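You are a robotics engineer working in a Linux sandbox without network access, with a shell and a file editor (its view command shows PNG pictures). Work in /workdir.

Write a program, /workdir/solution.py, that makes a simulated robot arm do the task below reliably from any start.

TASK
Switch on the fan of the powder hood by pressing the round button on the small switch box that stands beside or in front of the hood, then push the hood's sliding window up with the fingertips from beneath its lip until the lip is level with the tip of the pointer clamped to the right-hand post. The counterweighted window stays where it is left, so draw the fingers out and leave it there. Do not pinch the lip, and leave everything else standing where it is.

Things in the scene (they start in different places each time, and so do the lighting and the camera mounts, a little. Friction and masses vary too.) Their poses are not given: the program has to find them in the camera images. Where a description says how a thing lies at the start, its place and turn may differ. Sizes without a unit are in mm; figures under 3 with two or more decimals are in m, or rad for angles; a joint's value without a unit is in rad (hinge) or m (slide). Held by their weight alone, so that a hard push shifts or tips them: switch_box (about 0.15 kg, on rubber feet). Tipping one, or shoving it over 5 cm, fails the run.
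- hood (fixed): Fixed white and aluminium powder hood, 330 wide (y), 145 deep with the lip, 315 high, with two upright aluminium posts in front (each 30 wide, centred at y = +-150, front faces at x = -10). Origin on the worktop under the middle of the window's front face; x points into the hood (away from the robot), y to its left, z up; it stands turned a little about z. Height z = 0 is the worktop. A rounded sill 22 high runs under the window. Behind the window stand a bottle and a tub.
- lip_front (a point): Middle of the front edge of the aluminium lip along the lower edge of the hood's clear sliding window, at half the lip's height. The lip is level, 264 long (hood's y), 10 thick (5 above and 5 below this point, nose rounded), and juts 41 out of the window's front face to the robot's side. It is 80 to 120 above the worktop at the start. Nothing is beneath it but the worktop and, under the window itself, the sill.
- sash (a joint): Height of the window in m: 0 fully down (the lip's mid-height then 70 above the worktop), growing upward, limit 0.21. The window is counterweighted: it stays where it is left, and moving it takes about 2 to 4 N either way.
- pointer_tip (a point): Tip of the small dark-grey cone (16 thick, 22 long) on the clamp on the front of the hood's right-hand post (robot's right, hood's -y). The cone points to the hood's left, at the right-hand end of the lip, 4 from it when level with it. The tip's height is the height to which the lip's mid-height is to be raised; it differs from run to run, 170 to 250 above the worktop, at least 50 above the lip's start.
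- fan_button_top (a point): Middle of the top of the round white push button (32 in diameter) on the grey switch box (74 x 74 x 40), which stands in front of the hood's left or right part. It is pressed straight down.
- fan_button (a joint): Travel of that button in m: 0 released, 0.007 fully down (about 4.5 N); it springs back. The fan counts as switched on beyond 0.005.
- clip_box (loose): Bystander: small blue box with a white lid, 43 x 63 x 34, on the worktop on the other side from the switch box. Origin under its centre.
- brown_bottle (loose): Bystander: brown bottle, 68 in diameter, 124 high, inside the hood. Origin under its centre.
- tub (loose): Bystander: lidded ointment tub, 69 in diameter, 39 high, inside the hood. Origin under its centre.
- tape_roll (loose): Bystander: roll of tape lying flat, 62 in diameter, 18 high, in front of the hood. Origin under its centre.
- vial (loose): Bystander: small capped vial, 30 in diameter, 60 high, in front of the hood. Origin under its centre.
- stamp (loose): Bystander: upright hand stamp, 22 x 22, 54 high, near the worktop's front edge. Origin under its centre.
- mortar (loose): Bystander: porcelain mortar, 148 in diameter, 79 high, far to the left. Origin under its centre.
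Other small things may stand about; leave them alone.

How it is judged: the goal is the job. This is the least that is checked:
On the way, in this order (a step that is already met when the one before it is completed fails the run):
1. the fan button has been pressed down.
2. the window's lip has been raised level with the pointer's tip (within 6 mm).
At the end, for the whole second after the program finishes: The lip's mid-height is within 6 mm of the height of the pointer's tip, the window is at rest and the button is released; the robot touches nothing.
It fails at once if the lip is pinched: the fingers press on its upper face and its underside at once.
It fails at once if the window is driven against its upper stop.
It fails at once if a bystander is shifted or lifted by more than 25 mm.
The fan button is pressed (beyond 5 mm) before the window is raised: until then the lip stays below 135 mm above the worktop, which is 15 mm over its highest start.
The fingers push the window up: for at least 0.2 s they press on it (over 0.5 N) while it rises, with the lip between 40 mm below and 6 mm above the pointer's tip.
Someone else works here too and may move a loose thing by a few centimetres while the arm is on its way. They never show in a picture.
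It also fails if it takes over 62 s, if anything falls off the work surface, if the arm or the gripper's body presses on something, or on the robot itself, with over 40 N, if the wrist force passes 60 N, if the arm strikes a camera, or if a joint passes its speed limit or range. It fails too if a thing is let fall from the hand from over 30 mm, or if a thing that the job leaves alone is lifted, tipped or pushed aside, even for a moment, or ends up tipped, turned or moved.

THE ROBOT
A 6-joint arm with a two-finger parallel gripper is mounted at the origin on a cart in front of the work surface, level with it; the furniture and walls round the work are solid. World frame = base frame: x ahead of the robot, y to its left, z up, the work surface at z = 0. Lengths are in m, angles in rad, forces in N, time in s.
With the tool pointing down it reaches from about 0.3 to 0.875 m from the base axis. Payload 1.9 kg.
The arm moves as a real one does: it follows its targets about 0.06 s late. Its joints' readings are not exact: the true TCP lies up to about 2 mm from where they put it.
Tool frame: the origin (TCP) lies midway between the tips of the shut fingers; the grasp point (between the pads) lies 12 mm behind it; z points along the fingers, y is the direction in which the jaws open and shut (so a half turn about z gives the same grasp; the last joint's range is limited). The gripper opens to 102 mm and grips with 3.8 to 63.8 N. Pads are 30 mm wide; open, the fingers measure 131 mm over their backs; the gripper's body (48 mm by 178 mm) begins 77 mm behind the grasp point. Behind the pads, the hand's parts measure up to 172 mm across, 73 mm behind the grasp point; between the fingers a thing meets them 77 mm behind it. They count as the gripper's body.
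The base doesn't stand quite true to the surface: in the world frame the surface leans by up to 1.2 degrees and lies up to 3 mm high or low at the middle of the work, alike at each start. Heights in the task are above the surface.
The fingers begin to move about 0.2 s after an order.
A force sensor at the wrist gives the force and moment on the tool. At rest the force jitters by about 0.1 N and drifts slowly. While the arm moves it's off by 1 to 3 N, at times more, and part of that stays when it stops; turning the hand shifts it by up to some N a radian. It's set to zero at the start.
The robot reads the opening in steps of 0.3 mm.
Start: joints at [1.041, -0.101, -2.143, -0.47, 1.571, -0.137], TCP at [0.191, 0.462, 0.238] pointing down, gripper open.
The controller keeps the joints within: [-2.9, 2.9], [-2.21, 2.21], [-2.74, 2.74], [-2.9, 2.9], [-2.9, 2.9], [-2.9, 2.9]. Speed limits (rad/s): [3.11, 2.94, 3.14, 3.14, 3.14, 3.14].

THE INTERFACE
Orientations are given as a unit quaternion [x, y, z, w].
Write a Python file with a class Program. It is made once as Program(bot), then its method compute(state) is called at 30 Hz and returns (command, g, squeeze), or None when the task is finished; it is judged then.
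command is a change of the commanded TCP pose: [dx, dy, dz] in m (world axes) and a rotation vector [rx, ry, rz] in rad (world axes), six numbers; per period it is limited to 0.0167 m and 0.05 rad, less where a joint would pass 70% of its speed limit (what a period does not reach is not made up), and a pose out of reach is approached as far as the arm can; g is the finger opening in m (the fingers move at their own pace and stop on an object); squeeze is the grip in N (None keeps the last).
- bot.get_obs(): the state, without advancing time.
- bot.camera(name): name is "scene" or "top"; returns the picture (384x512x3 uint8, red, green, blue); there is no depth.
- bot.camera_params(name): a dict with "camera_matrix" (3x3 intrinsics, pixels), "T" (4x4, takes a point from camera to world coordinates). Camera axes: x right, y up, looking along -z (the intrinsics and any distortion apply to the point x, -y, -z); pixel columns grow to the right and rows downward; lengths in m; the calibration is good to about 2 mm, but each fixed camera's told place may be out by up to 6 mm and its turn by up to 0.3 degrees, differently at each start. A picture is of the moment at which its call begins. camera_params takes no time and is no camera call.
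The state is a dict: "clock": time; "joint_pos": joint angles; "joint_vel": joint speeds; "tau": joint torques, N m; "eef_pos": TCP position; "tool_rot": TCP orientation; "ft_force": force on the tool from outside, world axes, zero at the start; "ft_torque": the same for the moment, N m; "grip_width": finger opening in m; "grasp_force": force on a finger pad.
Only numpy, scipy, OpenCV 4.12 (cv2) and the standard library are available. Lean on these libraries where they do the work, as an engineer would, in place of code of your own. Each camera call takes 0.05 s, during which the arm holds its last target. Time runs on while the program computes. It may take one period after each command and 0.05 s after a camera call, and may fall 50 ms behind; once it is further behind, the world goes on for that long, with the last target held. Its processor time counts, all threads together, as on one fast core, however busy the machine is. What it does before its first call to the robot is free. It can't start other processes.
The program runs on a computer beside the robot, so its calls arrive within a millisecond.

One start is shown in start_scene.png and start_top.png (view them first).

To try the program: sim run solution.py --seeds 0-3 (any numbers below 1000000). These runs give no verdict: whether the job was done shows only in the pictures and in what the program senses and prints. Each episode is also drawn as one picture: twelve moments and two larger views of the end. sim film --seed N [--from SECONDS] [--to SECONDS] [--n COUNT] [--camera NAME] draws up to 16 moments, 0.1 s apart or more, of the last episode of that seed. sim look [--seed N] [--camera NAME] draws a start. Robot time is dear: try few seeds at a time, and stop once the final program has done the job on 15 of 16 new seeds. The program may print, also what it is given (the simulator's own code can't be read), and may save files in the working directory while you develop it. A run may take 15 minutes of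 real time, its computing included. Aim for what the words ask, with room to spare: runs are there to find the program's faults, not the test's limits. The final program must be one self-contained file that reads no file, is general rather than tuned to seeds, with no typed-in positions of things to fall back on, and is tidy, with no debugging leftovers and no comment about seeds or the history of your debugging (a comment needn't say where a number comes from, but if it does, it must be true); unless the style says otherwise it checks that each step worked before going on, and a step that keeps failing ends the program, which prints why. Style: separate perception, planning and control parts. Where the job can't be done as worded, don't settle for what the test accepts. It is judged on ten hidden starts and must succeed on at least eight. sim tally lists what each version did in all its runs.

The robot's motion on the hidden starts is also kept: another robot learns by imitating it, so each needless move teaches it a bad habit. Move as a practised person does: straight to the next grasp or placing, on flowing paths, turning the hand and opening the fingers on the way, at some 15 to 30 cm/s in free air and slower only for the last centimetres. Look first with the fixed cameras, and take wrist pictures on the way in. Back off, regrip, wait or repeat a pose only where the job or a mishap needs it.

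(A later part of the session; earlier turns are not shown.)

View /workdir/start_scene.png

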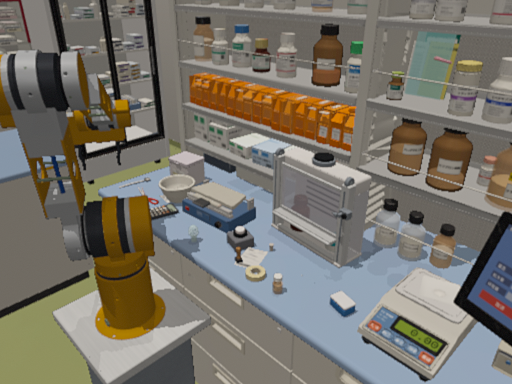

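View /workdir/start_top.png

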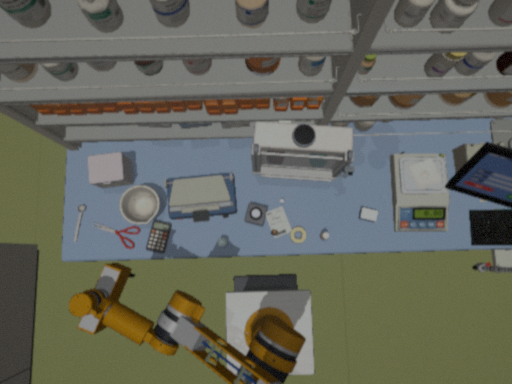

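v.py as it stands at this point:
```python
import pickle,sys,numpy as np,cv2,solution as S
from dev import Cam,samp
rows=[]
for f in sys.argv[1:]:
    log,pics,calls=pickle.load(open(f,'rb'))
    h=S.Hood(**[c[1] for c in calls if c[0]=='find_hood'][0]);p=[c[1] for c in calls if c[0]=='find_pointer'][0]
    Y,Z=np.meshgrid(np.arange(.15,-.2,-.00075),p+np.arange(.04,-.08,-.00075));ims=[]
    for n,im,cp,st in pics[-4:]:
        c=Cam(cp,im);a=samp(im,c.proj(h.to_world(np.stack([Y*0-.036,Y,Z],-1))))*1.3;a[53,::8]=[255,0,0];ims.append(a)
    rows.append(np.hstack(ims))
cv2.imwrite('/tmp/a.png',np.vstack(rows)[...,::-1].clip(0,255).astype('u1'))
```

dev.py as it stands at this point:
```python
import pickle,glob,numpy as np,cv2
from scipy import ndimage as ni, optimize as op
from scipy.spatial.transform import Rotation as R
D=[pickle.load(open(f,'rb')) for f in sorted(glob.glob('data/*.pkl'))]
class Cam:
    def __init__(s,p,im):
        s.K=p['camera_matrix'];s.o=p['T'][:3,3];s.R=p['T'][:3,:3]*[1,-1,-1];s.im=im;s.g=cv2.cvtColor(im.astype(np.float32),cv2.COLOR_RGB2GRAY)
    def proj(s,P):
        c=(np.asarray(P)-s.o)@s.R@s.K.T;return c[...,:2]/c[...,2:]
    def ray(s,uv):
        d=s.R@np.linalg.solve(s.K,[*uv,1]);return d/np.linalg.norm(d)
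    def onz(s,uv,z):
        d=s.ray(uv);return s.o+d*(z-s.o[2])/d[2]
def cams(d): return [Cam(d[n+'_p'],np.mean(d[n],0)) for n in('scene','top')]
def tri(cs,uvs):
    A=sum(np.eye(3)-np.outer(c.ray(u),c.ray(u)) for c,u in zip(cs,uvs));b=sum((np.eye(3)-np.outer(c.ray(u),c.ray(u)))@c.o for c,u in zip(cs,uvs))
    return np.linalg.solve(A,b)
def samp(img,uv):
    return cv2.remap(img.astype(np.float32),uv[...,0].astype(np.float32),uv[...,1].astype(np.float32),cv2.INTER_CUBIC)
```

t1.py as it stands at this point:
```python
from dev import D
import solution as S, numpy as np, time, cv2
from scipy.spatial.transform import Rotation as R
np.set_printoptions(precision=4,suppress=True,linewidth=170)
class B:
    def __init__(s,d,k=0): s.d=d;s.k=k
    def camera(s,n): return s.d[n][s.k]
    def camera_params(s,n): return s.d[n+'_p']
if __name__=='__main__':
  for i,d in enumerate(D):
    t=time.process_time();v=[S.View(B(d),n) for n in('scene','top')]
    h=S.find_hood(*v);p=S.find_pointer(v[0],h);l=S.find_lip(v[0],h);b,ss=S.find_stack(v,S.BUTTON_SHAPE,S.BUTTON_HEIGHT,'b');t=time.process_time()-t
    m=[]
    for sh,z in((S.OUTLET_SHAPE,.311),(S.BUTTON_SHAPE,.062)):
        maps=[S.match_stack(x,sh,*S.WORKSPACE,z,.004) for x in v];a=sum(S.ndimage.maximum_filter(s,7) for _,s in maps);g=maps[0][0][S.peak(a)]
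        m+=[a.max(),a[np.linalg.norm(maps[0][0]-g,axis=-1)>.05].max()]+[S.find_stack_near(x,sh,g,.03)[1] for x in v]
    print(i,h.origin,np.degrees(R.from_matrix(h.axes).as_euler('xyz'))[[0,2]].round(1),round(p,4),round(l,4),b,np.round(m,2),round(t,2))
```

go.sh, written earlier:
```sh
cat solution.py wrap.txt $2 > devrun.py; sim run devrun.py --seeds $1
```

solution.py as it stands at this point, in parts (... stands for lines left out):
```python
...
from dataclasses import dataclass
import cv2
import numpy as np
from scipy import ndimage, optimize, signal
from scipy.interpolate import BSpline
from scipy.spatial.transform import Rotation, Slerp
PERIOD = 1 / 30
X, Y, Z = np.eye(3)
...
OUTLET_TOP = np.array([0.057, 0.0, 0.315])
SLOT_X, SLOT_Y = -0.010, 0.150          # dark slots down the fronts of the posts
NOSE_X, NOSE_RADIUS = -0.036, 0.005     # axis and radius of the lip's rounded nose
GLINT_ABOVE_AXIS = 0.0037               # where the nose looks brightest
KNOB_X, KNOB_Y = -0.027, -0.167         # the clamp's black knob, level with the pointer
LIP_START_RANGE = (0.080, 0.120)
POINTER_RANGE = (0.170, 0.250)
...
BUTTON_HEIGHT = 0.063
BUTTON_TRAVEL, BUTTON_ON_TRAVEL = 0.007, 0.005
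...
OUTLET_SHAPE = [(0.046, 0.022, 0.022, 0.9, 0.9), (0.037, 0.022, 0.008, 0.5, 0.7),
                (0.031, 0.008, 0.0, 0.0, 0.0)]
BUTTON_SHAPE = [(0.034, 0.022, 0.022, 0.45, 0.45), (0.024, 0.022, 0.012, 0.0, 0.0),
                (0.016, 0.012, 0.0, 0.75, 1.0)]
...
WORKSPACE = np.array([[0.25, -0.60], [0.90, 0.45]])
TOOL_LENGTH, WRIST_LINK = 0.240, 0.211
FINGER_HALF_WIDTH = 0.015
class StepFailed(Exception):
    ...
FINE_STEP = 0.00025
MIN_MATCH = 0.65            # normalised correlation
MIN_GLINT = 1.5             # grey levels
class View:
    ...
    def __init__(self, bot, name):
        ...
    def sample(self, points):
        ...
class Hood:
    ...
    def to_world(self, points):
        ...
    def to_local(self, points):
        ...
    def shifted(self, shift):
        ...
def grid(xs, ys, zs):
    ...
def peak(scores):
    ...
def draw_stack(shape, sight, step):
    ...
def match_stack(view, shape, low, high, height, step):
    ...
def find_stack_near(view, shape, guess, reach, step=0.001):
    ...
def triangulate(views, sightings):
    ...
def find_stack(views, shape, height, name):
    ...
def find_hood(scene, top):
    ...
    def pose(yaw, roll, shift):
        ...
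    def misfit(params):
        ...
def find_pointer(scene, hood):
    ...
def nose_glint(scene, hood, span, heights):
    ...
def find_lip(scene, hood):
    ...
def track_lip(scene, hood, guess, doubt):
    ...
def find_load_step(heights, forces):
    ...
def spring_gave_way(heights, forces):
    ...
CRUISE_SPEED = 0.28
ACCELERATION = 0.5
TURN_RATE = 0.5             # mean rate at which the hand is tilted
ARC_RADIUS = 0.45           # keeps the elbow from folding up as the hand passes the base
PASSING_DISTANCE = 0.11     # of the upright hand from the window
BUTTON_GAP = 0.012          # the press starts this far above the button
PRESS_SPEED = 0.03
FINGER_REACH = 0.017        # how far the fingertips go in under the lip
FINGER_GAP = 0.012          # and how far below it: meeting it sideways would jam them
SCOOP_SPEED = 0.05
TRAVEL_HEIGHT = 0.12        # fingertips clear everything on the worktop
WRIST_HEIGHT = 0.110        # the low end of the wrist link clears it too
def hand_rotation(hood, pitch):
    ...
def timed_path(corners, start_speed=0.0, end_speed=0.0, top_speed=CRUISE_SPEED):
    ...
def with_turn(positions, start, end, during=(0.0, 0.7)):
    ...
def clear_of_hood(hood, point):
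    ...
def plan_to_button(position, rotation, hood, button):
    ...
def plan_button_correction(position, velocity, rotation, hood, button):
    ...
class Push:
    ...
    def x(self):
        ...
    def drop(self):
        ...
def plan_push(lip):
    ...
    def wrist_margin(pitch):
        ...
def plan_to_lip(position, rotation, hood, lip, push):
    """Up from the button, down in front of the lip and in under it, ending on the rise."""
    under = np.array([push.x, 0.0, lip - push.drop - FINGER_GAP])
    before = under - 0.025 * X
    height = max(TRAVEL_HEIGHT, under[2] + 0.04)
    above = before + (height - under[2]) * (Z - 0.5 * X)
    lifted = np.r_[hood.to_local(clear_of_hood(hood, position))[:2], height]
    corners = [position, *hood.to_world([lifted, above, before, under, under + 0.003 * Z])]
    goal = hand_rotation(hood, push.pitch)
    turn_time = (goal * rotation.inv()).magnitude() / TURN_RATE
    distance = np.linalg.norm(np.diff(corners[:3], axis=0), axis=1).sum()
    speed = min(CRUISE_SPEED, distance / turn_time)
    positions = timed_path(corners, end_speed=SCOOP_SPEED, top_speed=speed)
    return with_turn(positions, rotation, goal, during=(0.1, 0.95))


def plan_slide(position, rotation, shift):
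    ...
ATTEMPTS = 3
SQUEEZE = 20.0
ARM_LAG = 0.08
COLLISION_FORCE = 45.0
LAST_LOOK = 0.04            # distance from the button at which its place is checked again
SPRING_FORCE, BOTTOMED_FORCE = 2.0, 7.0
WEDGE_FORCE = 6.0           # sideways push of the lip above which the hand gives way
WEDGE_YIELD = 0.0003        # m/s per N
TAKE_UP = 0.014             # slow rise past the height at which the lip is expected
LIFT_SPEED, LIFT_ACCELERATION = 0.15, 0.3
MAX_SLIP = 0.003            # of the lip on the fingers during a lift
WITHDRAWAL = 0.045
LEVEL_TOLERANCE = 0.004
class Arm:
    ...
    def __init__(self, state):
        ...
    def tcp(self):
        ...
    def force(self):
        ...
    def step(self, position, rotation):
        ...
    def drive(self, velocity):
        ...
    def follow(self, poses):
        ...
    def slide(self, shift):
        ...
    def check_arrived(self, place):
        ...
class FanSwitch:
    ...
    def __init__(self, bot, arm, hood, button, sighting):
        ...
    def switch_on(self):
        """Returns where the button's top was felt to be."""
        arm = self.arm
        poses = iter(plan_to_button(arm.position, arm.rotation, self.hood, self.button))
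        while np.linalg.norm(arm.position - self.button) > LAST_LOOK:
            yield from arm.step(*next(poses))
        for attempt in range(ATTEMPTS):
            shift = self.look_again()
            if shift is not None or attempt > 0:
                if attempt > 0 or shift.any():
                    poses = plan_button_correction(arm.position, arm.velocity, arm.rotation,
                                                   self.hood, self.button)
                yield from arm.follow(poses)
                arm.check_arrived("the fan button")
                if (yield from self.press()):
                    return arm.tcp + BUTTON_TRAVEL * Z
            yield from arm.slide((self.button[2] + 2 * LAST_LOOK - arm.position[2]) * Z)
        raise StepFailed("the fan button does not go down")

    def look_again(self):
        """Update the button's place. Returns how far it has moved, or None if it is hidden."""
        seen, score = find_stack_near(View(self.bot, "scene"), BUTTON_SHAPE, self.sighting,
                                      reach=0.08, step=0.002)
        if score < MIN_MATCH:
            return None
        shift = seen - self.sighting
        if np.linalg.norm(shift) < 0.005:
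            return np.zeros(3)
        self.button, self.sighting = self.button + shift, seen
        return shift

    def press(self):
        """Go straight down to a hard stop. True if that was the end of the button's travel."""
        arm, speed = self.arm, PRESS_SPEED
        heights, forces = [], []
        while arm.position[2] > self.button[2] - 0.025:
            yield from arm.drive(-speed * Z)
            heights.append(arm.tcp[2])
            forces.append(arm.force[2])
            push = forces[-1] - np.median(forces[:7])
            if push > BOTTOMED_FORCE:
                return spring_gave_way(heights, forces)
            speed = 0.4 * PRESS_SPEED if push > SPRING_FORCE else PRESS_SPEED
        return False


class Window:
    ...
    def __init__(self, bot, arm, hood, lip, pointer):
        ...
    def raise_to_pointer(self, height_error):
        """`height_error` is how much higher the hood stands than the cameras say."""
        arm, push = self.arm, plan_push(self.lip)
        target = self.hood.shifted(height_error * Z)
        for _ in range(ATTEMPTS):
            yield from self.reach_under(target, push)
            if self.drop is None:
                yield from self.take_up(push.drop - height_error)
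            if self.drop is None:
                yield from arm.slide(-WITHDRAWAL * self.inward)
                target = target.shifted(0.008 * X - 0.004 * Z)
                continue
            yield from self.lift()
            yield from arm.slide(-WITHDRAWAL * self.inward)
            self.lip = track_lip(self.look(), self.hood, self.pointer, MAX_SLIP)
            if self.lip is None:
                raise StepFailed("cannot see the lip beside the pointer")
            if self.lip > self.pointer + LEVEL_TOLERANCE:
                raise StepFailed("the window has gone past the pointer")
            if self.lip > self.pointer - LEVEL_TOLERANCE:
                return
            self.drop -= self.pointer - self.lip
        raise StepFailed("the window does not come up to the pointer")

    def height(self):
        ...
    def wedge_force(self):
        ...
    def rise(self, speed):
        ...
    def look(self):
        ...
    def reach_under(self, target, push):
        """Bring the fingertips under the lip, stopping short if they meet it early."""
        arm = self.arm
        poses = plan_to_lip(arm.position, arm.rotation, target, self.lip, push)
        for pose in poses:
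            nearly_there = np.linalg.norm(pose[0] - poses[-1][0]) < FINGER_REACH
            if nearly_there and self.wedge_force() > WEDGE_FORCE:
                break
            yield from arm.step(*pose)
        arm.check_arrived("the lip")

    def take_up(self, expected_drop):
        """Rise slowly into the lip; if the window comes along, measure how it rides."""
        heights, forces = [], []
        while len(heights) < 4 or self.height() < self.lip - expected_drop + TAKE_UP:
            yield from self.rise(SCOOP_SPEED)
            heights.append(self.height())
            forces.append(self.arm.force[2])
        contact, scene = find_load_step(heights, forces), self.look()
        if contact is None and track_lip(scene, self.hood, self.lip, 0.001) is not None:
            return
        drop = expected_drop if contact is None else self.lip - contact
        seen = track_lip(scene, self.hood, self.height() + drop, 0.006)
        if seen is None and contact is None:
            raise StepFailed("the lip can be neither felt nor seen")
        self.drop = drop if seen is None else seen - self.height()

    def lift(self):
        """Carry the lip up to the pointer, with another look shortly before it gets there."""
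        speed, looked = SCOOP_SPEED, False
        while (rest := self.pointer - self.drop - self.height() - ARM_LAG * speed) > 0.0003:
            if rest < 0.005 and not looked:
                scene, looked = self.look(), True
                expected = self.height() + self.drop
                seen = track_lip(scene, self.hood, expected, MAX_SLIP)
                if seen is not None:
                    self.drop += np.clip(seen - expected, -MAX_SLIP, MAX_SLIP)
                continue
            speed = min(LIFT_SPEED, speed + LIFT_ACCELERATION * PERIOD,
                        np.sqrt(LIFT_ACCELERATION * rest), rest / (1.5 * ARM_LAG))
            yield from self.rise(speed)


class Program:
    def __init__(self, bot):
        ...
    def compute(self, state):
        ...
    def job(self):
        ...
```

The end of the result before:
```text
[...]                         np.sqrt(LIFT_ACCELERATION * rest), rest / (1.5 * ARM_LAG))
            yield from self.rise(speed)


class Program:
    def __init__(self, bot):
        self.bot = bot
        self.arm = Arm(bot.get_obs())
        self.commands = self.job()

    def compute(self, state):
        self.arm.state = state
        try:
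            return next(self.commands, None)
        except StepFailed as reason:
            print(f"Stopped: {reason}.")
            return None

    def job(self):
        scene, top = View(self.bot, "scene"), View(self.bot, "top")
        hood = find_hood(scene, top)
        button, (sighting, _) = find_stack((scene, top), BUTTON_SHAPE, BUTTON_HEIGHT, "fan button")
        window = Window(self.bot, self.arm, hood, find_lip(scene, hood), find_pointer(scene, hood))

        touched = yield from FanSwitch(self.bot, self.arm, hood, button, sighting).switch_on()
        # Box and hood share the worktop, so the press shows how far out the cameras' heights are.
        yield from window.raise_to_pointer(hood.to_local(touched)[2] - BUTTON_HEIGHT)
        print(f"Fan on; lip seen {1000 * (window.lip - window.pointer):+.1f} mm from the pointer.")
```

```bash
cd /workdir; python3 - <<'E'
s=open('solution.py').read()
def rep(a,b):
    global s
    assert s.count(a)==1,a
    s=s.replace(a,b)
rep("speed = min(CRUISE_SPEED, distance / turn_time)","speed = distance / max(turn_time, distance / CRUISE_SPEED)")
a=s.index("        for attempt in range(ATTEMPTS):\n            shift = self.look_again()");b=s.index("    def press(self)")
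s=s[:a]+'''        for attempt in range(ATTEMPTS):
            seen, score = find_stack_near(View(self.bot, "scene"), BUTTON_SHAPE, self.sighting,
                                          reach=0.08, step=0.002)
            moved = score > MIN_MATCH and np.linalg.norm(seen - self.sighting) > 0.005
            if moved:
                self.button, self.sighting = self.button + seen - self.sighting, seen
            if moved or attempt > 0:
                poses = plan_button_correction(arm.position, arm.velocity, arm.rotation,
                                               self.hood, self.button)
            # A button hidden at the first look may be behind the fingers: look from higher up.
            if score > MIN_MATCH or attempt > 0:
                yield from arm.follow(poses)
                arm.check_arrived("the fan button")
                if (yield from self.press()):
                    return arm.tcp + BUTTON_TRAVEL * Z
            yield from arm.slide((self.button[2] + 2 * LAST_LOOK - arm.position[2]) * Z)
        raise StepFailed("the fan button does not go down")

'''+s[b:]
rep("            yield from self.reach_under(target, push)\n","            contact = yield from self.reach_under(target, push)\n")
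rep("self.take_up(push.drop - height_error)","self.take_up(push.drop - height_error, contact)")
rep("            if self.drop is None:\n                yield from arm.slide(","            if self.drop is None:       # the lip was missed: reach further in and lower\n                yield from arm.slide(")
rep('''"""Bring the fingertips under the lip, stopping short if they meet it early."""''','''"""Bring the fingertips under the lip. If they meet it early, stop and return the height."""''')
rep('''                break
            yield from arm.step(*pose)
        arm.check_arrived("the lip")
''','''                return self.height()
            yield from arm.step(*pose)
        arm.check_arrived("the lip")
        return None
''')
rep("def take_up(self, expected_drop):","def take_up(self, expected_drop, contact):")
rep("        contact, scene = find_load_step(heights, forces), self.look()\n","        if contact is None:\n            contact = find_load_step(heights, forces)\n        scene = self.look()\n")
rep("        speed, looked = SCOOP_SPEED, False","        speed, looked = SCOOP_SPEED, False") 
open('solution.py','w').write(s)
E
awk 'length>100' solution.py; sim run solution.py --seeds 100-107
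```

```text
seed 100: ran (11.92 s, 0.12 s of it while the program computed)
  peaks (forces smoothed over 0.04 s; joint_speed as a share of its limit): {'wrist_N': 21.6, 'joint_speed': 0.46}
  printed:
    Fan on; lip seen +0.8 mm from the pointer.
seed 101: ran (11.95 s, 0.12 s of it while the program computed)
  peaks (forces smoothed over 0.04 s; joint_speed as a share of its limit): {'wrist_N': 16.06, 'joint_speed': 0.43}
  printed:
    Fan on; lip seen -0.5 mm from the pointer.
seed 102: ran (12.22 s, 0.12 s of it while the program computed)
  peaks (forces smoothed over 0.04 s; joint_speed as a share of its limit): {'wrist_N': 18.2, 'joint_speed': 0.46}
  printed:
    Stopped: cannot see the lip beside the pointer.
seed 103: ran (10.77 s, 0.14 s of it while the program computed)
  peaks (forces smoothed over 0.04 s; joint_speed as a share of its limit): {'wrist_N': 26.33, 'joint_speed': 0.43}
  printed:
    Fan on; lip seen +0.5 mm from the pointer.
seed 104: ran (10.32 s, 0.12 s of it while the program computed)
  peaks (forces smoothed over 0.04 s; joint_speed as a share of its limit): {'wrist_N': 26.5, 'joint_speed': 0.4}
  printed:
    Fan on; lip seen -0.3 mm from the pointer.
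seed 105: ran (10.38 s, 0.12 s of it while the program computed)
  peaks (forces smoothed over 0.04 s; joint_speed as a share of its limit): {'wrist_N': 24.25, 'joint_speed': 0.41}
  printed:
    Fan on; lip seen +0.0 mm from the pointer.
seed 106: ran (10.79 s, 0.19 s of it while the program computed)
  peaks (forces smoothed over 0.04 s; joint_speed as a share of its limit): {'wrist_N': 22.53, 'joint_speed': 0.34}
  printed:
    Fan on; lip seen -3.0 mm from the pointer.
seed 107: ran (11.22 s, 0.08 s of it while the program computed)
  peaks (forces smoothed over 0.04 s; joint_speed as a share of its limit): {'wrist_N': 16.59, 'joint_speed': 0.4}
  printed:
    Fan on; lip seen -1.5 mm from the pointer.
seed 100 drawn, picture: /workdir/pics/film_36_100.png
seed 101 drawn, picture: /workdir/pics/film_36_101.png
seed 102 drawn, picture: /workdir/pics/film_36_102.png
seed 103 drawn, picture: /workdir/pics/film_36_103.png
seed 104 drawn, picture: /workdir/pics/film_36_104.png
seed 105 drawn, picture: /workdir/pics/film_36_105.png
seed 106 drawn, picture: /workdir/pics/film_36_106.png
seed 107 drawn, picture: /workdir/pics/film_36_107.png
8 run
```

```bash
cd /workdir; mkdir -p old; mv logs/* old/; sh go.sh 102,106 touch.txt; python3 a1.py logs/*; python3 v.py logs/*
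```

View /tmp/a.png

```text
seed 102: ran (12.31 s, 0.21 s of it while the program computed)
  peaks (forces smoothed over 0.04 s; joint_speed as a share of its limit): {'wrist_N': 18.2, 'joint_speed': 0.47}
  printed:
    Stopped: cannot see the lip beside the pointer.
    logs/1799216107473.pkl
    lip0 80.3 ptr 236.5 pitch 55 zerr 8.5 drop exp 26.1 felt [32.9] seen [33.4, 29.4, None]
    button [ 0.446 -0.405  0.063] z err -5.6 relook [(array([0., 0.]), 0.82)] Fmax after [9.  7.9 5.3]
seed 106: ran (19.95 s, 0.12 s of it while the program computed)
  peaks (forces smoothed over 0.04 s; joint_speed as a share of its limit): {'wrist_N': 22.54, 'joint_speed': 0.61}
  printed:
    Fan on; lip seen -2.8 mm from the pointer.
    cone 86 [5.53 5.37 5.25 5.18] [0.1 1.3 2.3 3.4]
    lip 67 [-1.33 -1.58 -1.82 -1.9 ] [0.2 0.2 0.4 2.5]
    logs/1799216112683.pkl
    lip0 107.3 ptr 194.0 pitch 50 zerr -3.6 drop exp 35.2 felt [31.8] seen [33.6, 32.8, 30.4]
    button [ 0.446 -0.029  0.073] z err 9.8 relook [(array([-2., -2.]), 0.87)] Fmax after [8.4 3.2 5.6]
seed 102 drawn, picture: /workdir/pics/film_38_102.png
seed 106 drawn, picture: /workdir/pics/film_38_106.png
2 run
logs/1799216107473.pkl button top local 71.47159842399758 pointer 0.23654125777436963 lip0 0.08025000000000002 pred drop 0.034544306205293994 [588.3 -67.4  -4.8]
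onset [(np.float64(8.0583), array([33.7, 32.2]))]
68.5 [(33.5, 3)]
196.1 [(16.5, 4), (29.5, 28)]
205.6 [(20.0, 32), (35.8, 1), (46.8, -1)]
logs/1799216112683.pkl button top local 59.40917031769336 pointer 0.194002072571418 lip0 0.10725000000000004 pred drop 0.03156085821672768 [ 623.4 -196.2    6.8]
onset [(np.float64(7.0333), array([32.5, 31.2]))]
87.7 [(19.8, 12), (33.6, 14)]
152.3 [(19.3, -1), (32.8, 3), (40.1, 11)]
160.8 [(12.3, -2), (30.3, 37), (42.8, 4)]
```

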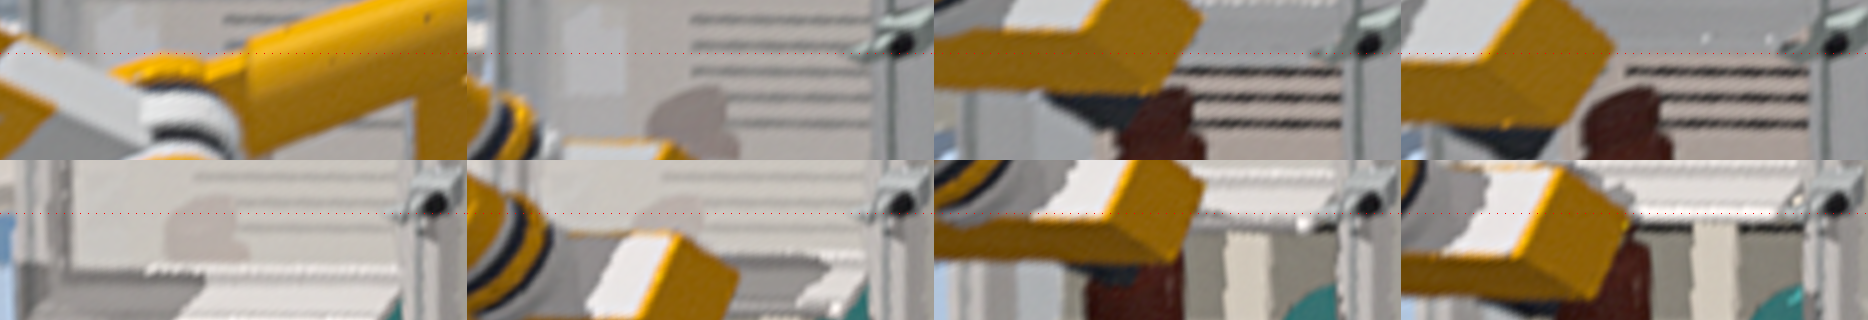

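```bash
cd /workdir; cat > z.py <<'E'
import pickle,sys,numpy as np,cv2,solution as S
from dev import Cam,samp
rows=[]
for f in sys.argv[1:]:
    log,pics,calls=pickle.load(open(f,'rb'));c=lambda n:[x[1] for x in calls if x[0]==n]
    h=S.Hood(**c('find_hood')[0]);l0=c('find_lip')[0];felt=l0-c('find_load_step')[-1];ims=[]
    for k in 0,-3,-2,-1:
        n,im,cp,st=pics[k];z=l0 if k==0 else h.to_local(st['eef_pos'])[2]+felt
        Y,Z=np.meshgrid(np.arange(-.06,-.14,-.00033),z+np.arange(.055,-.025,-.00033));cam=Cam(cp,im)
        a=samp(im,cam.proj(h.to_world(np.stack([Y*0-.036,Y,Z],-1))))*1.2;p=np.median(a.mean(2)[:,45:205],1)
        b=np.full((len(a),200,3),255.);cv2.polylines(b,[np.c_[(p-50)*.9,np.arange(len(p))].astype('i4')],False,(0,0,0));a=np.hstack([a,b]);a[167,::4]=[255,0,0];ims.append(a)
    rows.append(np.hstack(ims))
cv2.imwrite('/tmp/a.png',np.vstack(rows)[...,::-1].clip(0,255).astype('u1'))
E
python3 z.py logs/* old/17992157* old/1799215867829.pkl
```

View /tmp/a.png

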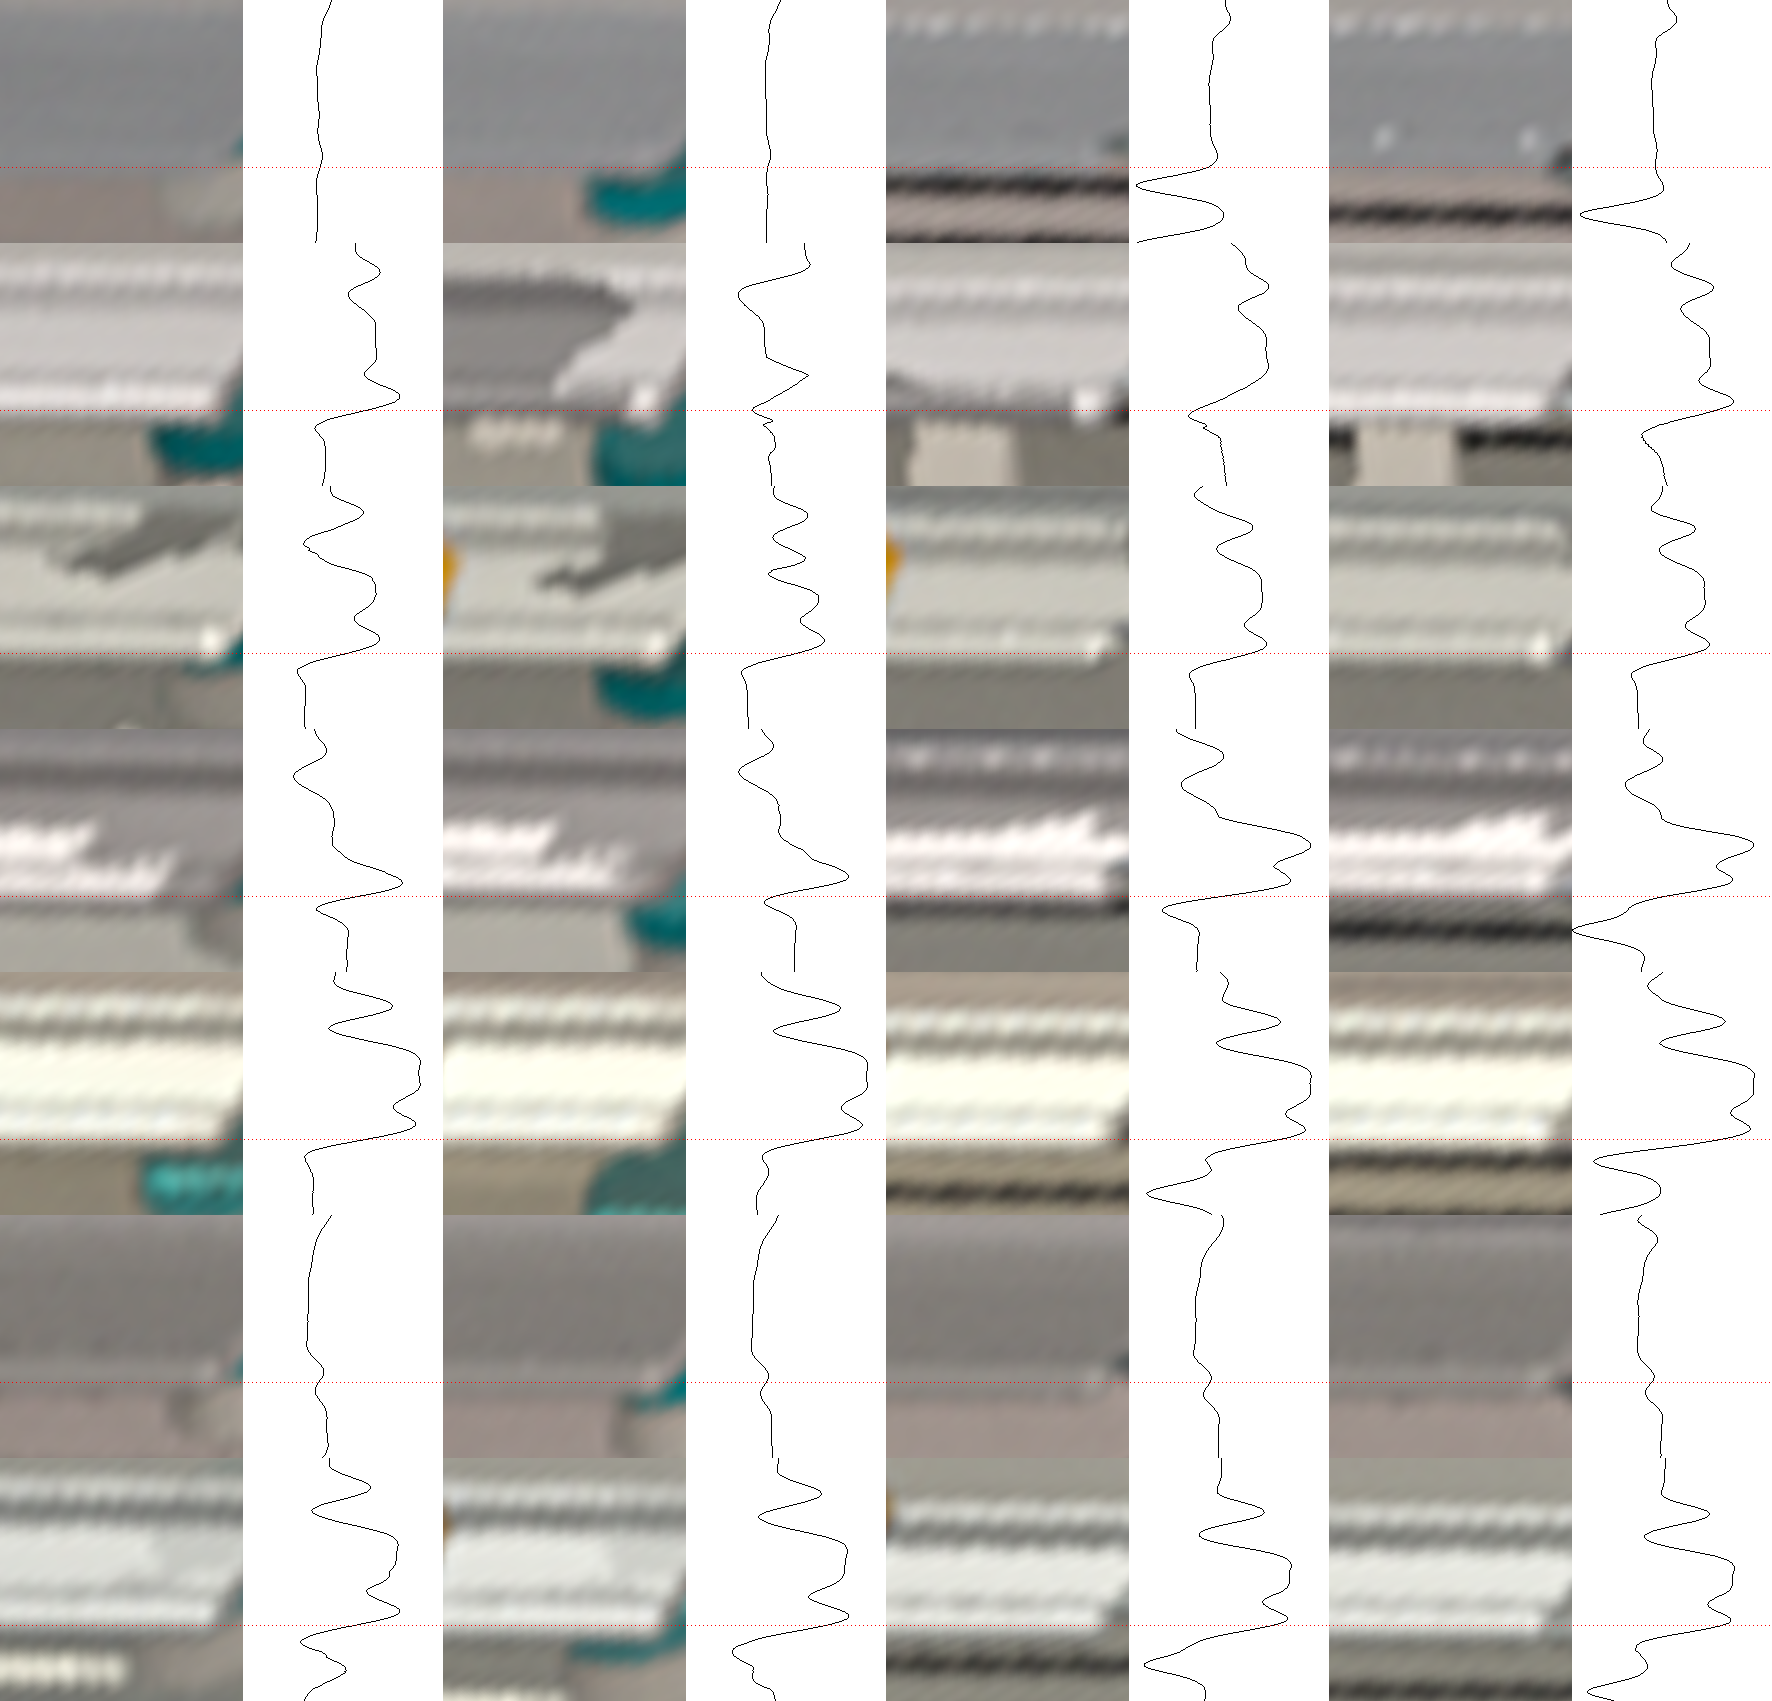

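```bash
cd /workdir; mkdir -p looks; time (for s in $(seq 1000 1119); do f=$(sim look --seed $s --camera scene | sed 's/picture: //'); mv $f looks/$s.png; done); cat > lk.py <<'E'
from t1 import *
import glob,pickle
from dev import Cam,samp
T=np.mean([d['scene_p']['T'] for d in D],0);T[:3,:3]=R.from_matrix(T[:3,:3]).as_matrix();K=D[0]['scene_p']['camera_matrix']
out=[]
for f in sorted(glob.glob('looks/*.png')):
    im=cv2.imread(f)[...,::-1].copy();d={'scene':[im],'scene_p':{'T':T,'camera_matrix':K}};v=S.View(B(d),'scene')
    pl,sc=S.match_stack(v,S.OUTLET_SHAPE,np.array([.5,-.4]),np.array([.85,.1]),.315,.004);g,s=S.find_stack_near(v,S.OUTLET_SHAPE,pl[S.peak(sc)],.02)
    r=g-v.centre;g=v.centre+r*(.66-v.centre[0])/r[0]
    S.find_stack=lambda *a:(g,None)
    try: h=S.find_hood(v,v)
    except S.StepFailed as e: print(f,e,s);continue
    out.append((f,d,vars(h),s))
for f in glob.glob('logs/*')+glob.glob('old/*'):
    log,pics,calls=pickle.load(open(f,'rb'));out.append((f,{'scene':[pics[0][1]],'scene_p':pics[0][2]},[c[1] for c in calls if c[0]=='find_hood'][0],1))
pickle.dump(out,open('lk.pkl','wb'));print(len(out),min(o[3] for o in out))
E
python3 lk.py; cat > lk2.py <<'E'
from t1 import *
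import pickle
from dev import Cam,samp
res=[]
for f,d,h,s in pickle.load(open('lk.pkl','rb')):
    h=S.Hood(**h);v=S.View(B(d),'scene');H=np.arange(.06,.14,S.FINE_STEP);a=S.nose_glint(v,h,(-.12,.1),H);b=S.nose_glint(v,h,(.11,.13),H);sc=np.minimum(a[1],b[1]);k=sc.argmax()
    try: p=S.find_pointer(v,h)
    except S.StepFailed: p=0;print('no pointer',f)
    c=Cam(d['scene_p'],d['scene'][0]);Y,Z=np.meshgrid(np.arange(.17,-.19,-.001),np.arange(.27,.03,-.001));im=samp(c.im,c.proj(h.to_world(np.stack([Y*0-.036,Y,Z],-1))))*1.3
    im[int((.27-H[k])*1000),::10]=[255,0,0];im[np.clip(int((.27-p)*1000),0,239),280::5]=[255,0,0]
    res.append((sc[k],f,H[k],p,a[1][k],b[1][k],sc[abs(H-H[k])>.005].max(),im))
res.sort(key=lambda r:r[0])
for r in res[:22]: print(r[1],np.array([r[2]*1000,r[3]*1000,*r[4:7]]).round(1))
print(np.round([r[0] for r in res]));print(np.sort([r[6]/r[0] for r in res])[-10:]);print(np.sort([r[3] for r in res])[[0,1,2,-3,-2,-1]])
cv2.imwrite('/tmp/a.png',np.vstack([np.hstack([r[-1] for r in res[i*5:i*5+5]]) for i in range(4)])[...,::-1].clip(0,255).astype('u1'))
E
python3 lk2.py
```

View /tmp/a.png

```text
133 0.8460746
no pointer looks/1097.png
looks/1034.png [ 78.5 194.5   3.9   0.5   0.1]
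looks/1058.png [ 96.5 178.4   0.7   0.7   0.4]
looks/1009.png [117.8 195.1   0.7   0.7   0.3]
looks/1073.png [107.8 220.9   1.6   6.6   0.4]
looks/1075.png [ 64.8 217.5   4.3   1.9   0.8]
looks/1049.png [ 77.5 188.8   2.3   3.6   1.1]
looks/1117.png [122.5 192.4   2.5   2.6   0.6]
logs/1799216107473.pkl [ 80.  236.5   2.9   4.8   0.9]
looks/1048.png [ 91.5 169.2   4.    4.1   1.1]
looks/1037.png [ 98.  226.7   4.5   5.5   0.7]
looks/1027.png [111.8 185.1   5.1   5.9   0.8]
looks/1097.png [97.   0.   5.4  7.5  0.1]
looks/1070.png [105.5 154.9   7.    7.6   1.9]
looks/1002.png [ 75.3 161.9   7.2   7.    1.5]
old/1799215739847.pkl [ 86.3 173.3   7.1  11.1   0.8]
old/1799215390430.pkl [ 86.3 173.3   7.1  11.1   0.8]
looks/1057.png [ 73.5 152.5   7.9  17.9   1.4]
looks/1098.png [ 90.  248.9   8.4   8.2   1.1]
looks/1003.png [ 82.5 176.2   8.5  10.7   6.3]
looks/1114.png [108.5 163.2   9.6  10.4   2.9]
looks/1051.png [102.5 176.9   9.6  10.8   0.8]
looks/1038.png [ 78.5 215.3  10.6   9.9   1.4]
[ 0.  1.  1.  2.  2.  2.  2.  3.  4.  4.  5.  5.  7.  7.  7.  7.  8.  8.  8. 10. 10. 10. 10. 12. 12. 13. 13. 13. 13. 14. 14. 14. 15. 15. 15. 15. 17. 17. 17. 18. 18. 18.
 18. 19. 19. 19. 20. 20. 20. 21. 21. 22. 22. 22. 22. 23. 24. 24. 24. 24. 24. 25. 25. 25. 25. 26. 26. 27. 28. 28. 28. 28. 28. 28. 28. 28. 29. 29. 29. 29. 29. 29. 30. 30.
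 30. 30. 30. 31. 31. 31. 31. 31. 31. 31. 31. 31. 32. 32. 32. 32. 33. 33. 33. 33. 33. 33. 34. 34. 34. 34. 34. 34. 34. 35. 35. 35. 35. 35. 35. 35. 35. 35. 36. 36. 37. 37.
 37. 38. 38. 38. 39. 40. 44.]
[0.3239 0.3241 0.3459 0.3609 0.3616 0.4398 0.4775 0.481  0.6067 0.7458]
[0.     0.1525 0.1549 0.2505 0.253  0.2533]

real	5m32.918s
user	0m3.452s
sys	0m0.884s
```

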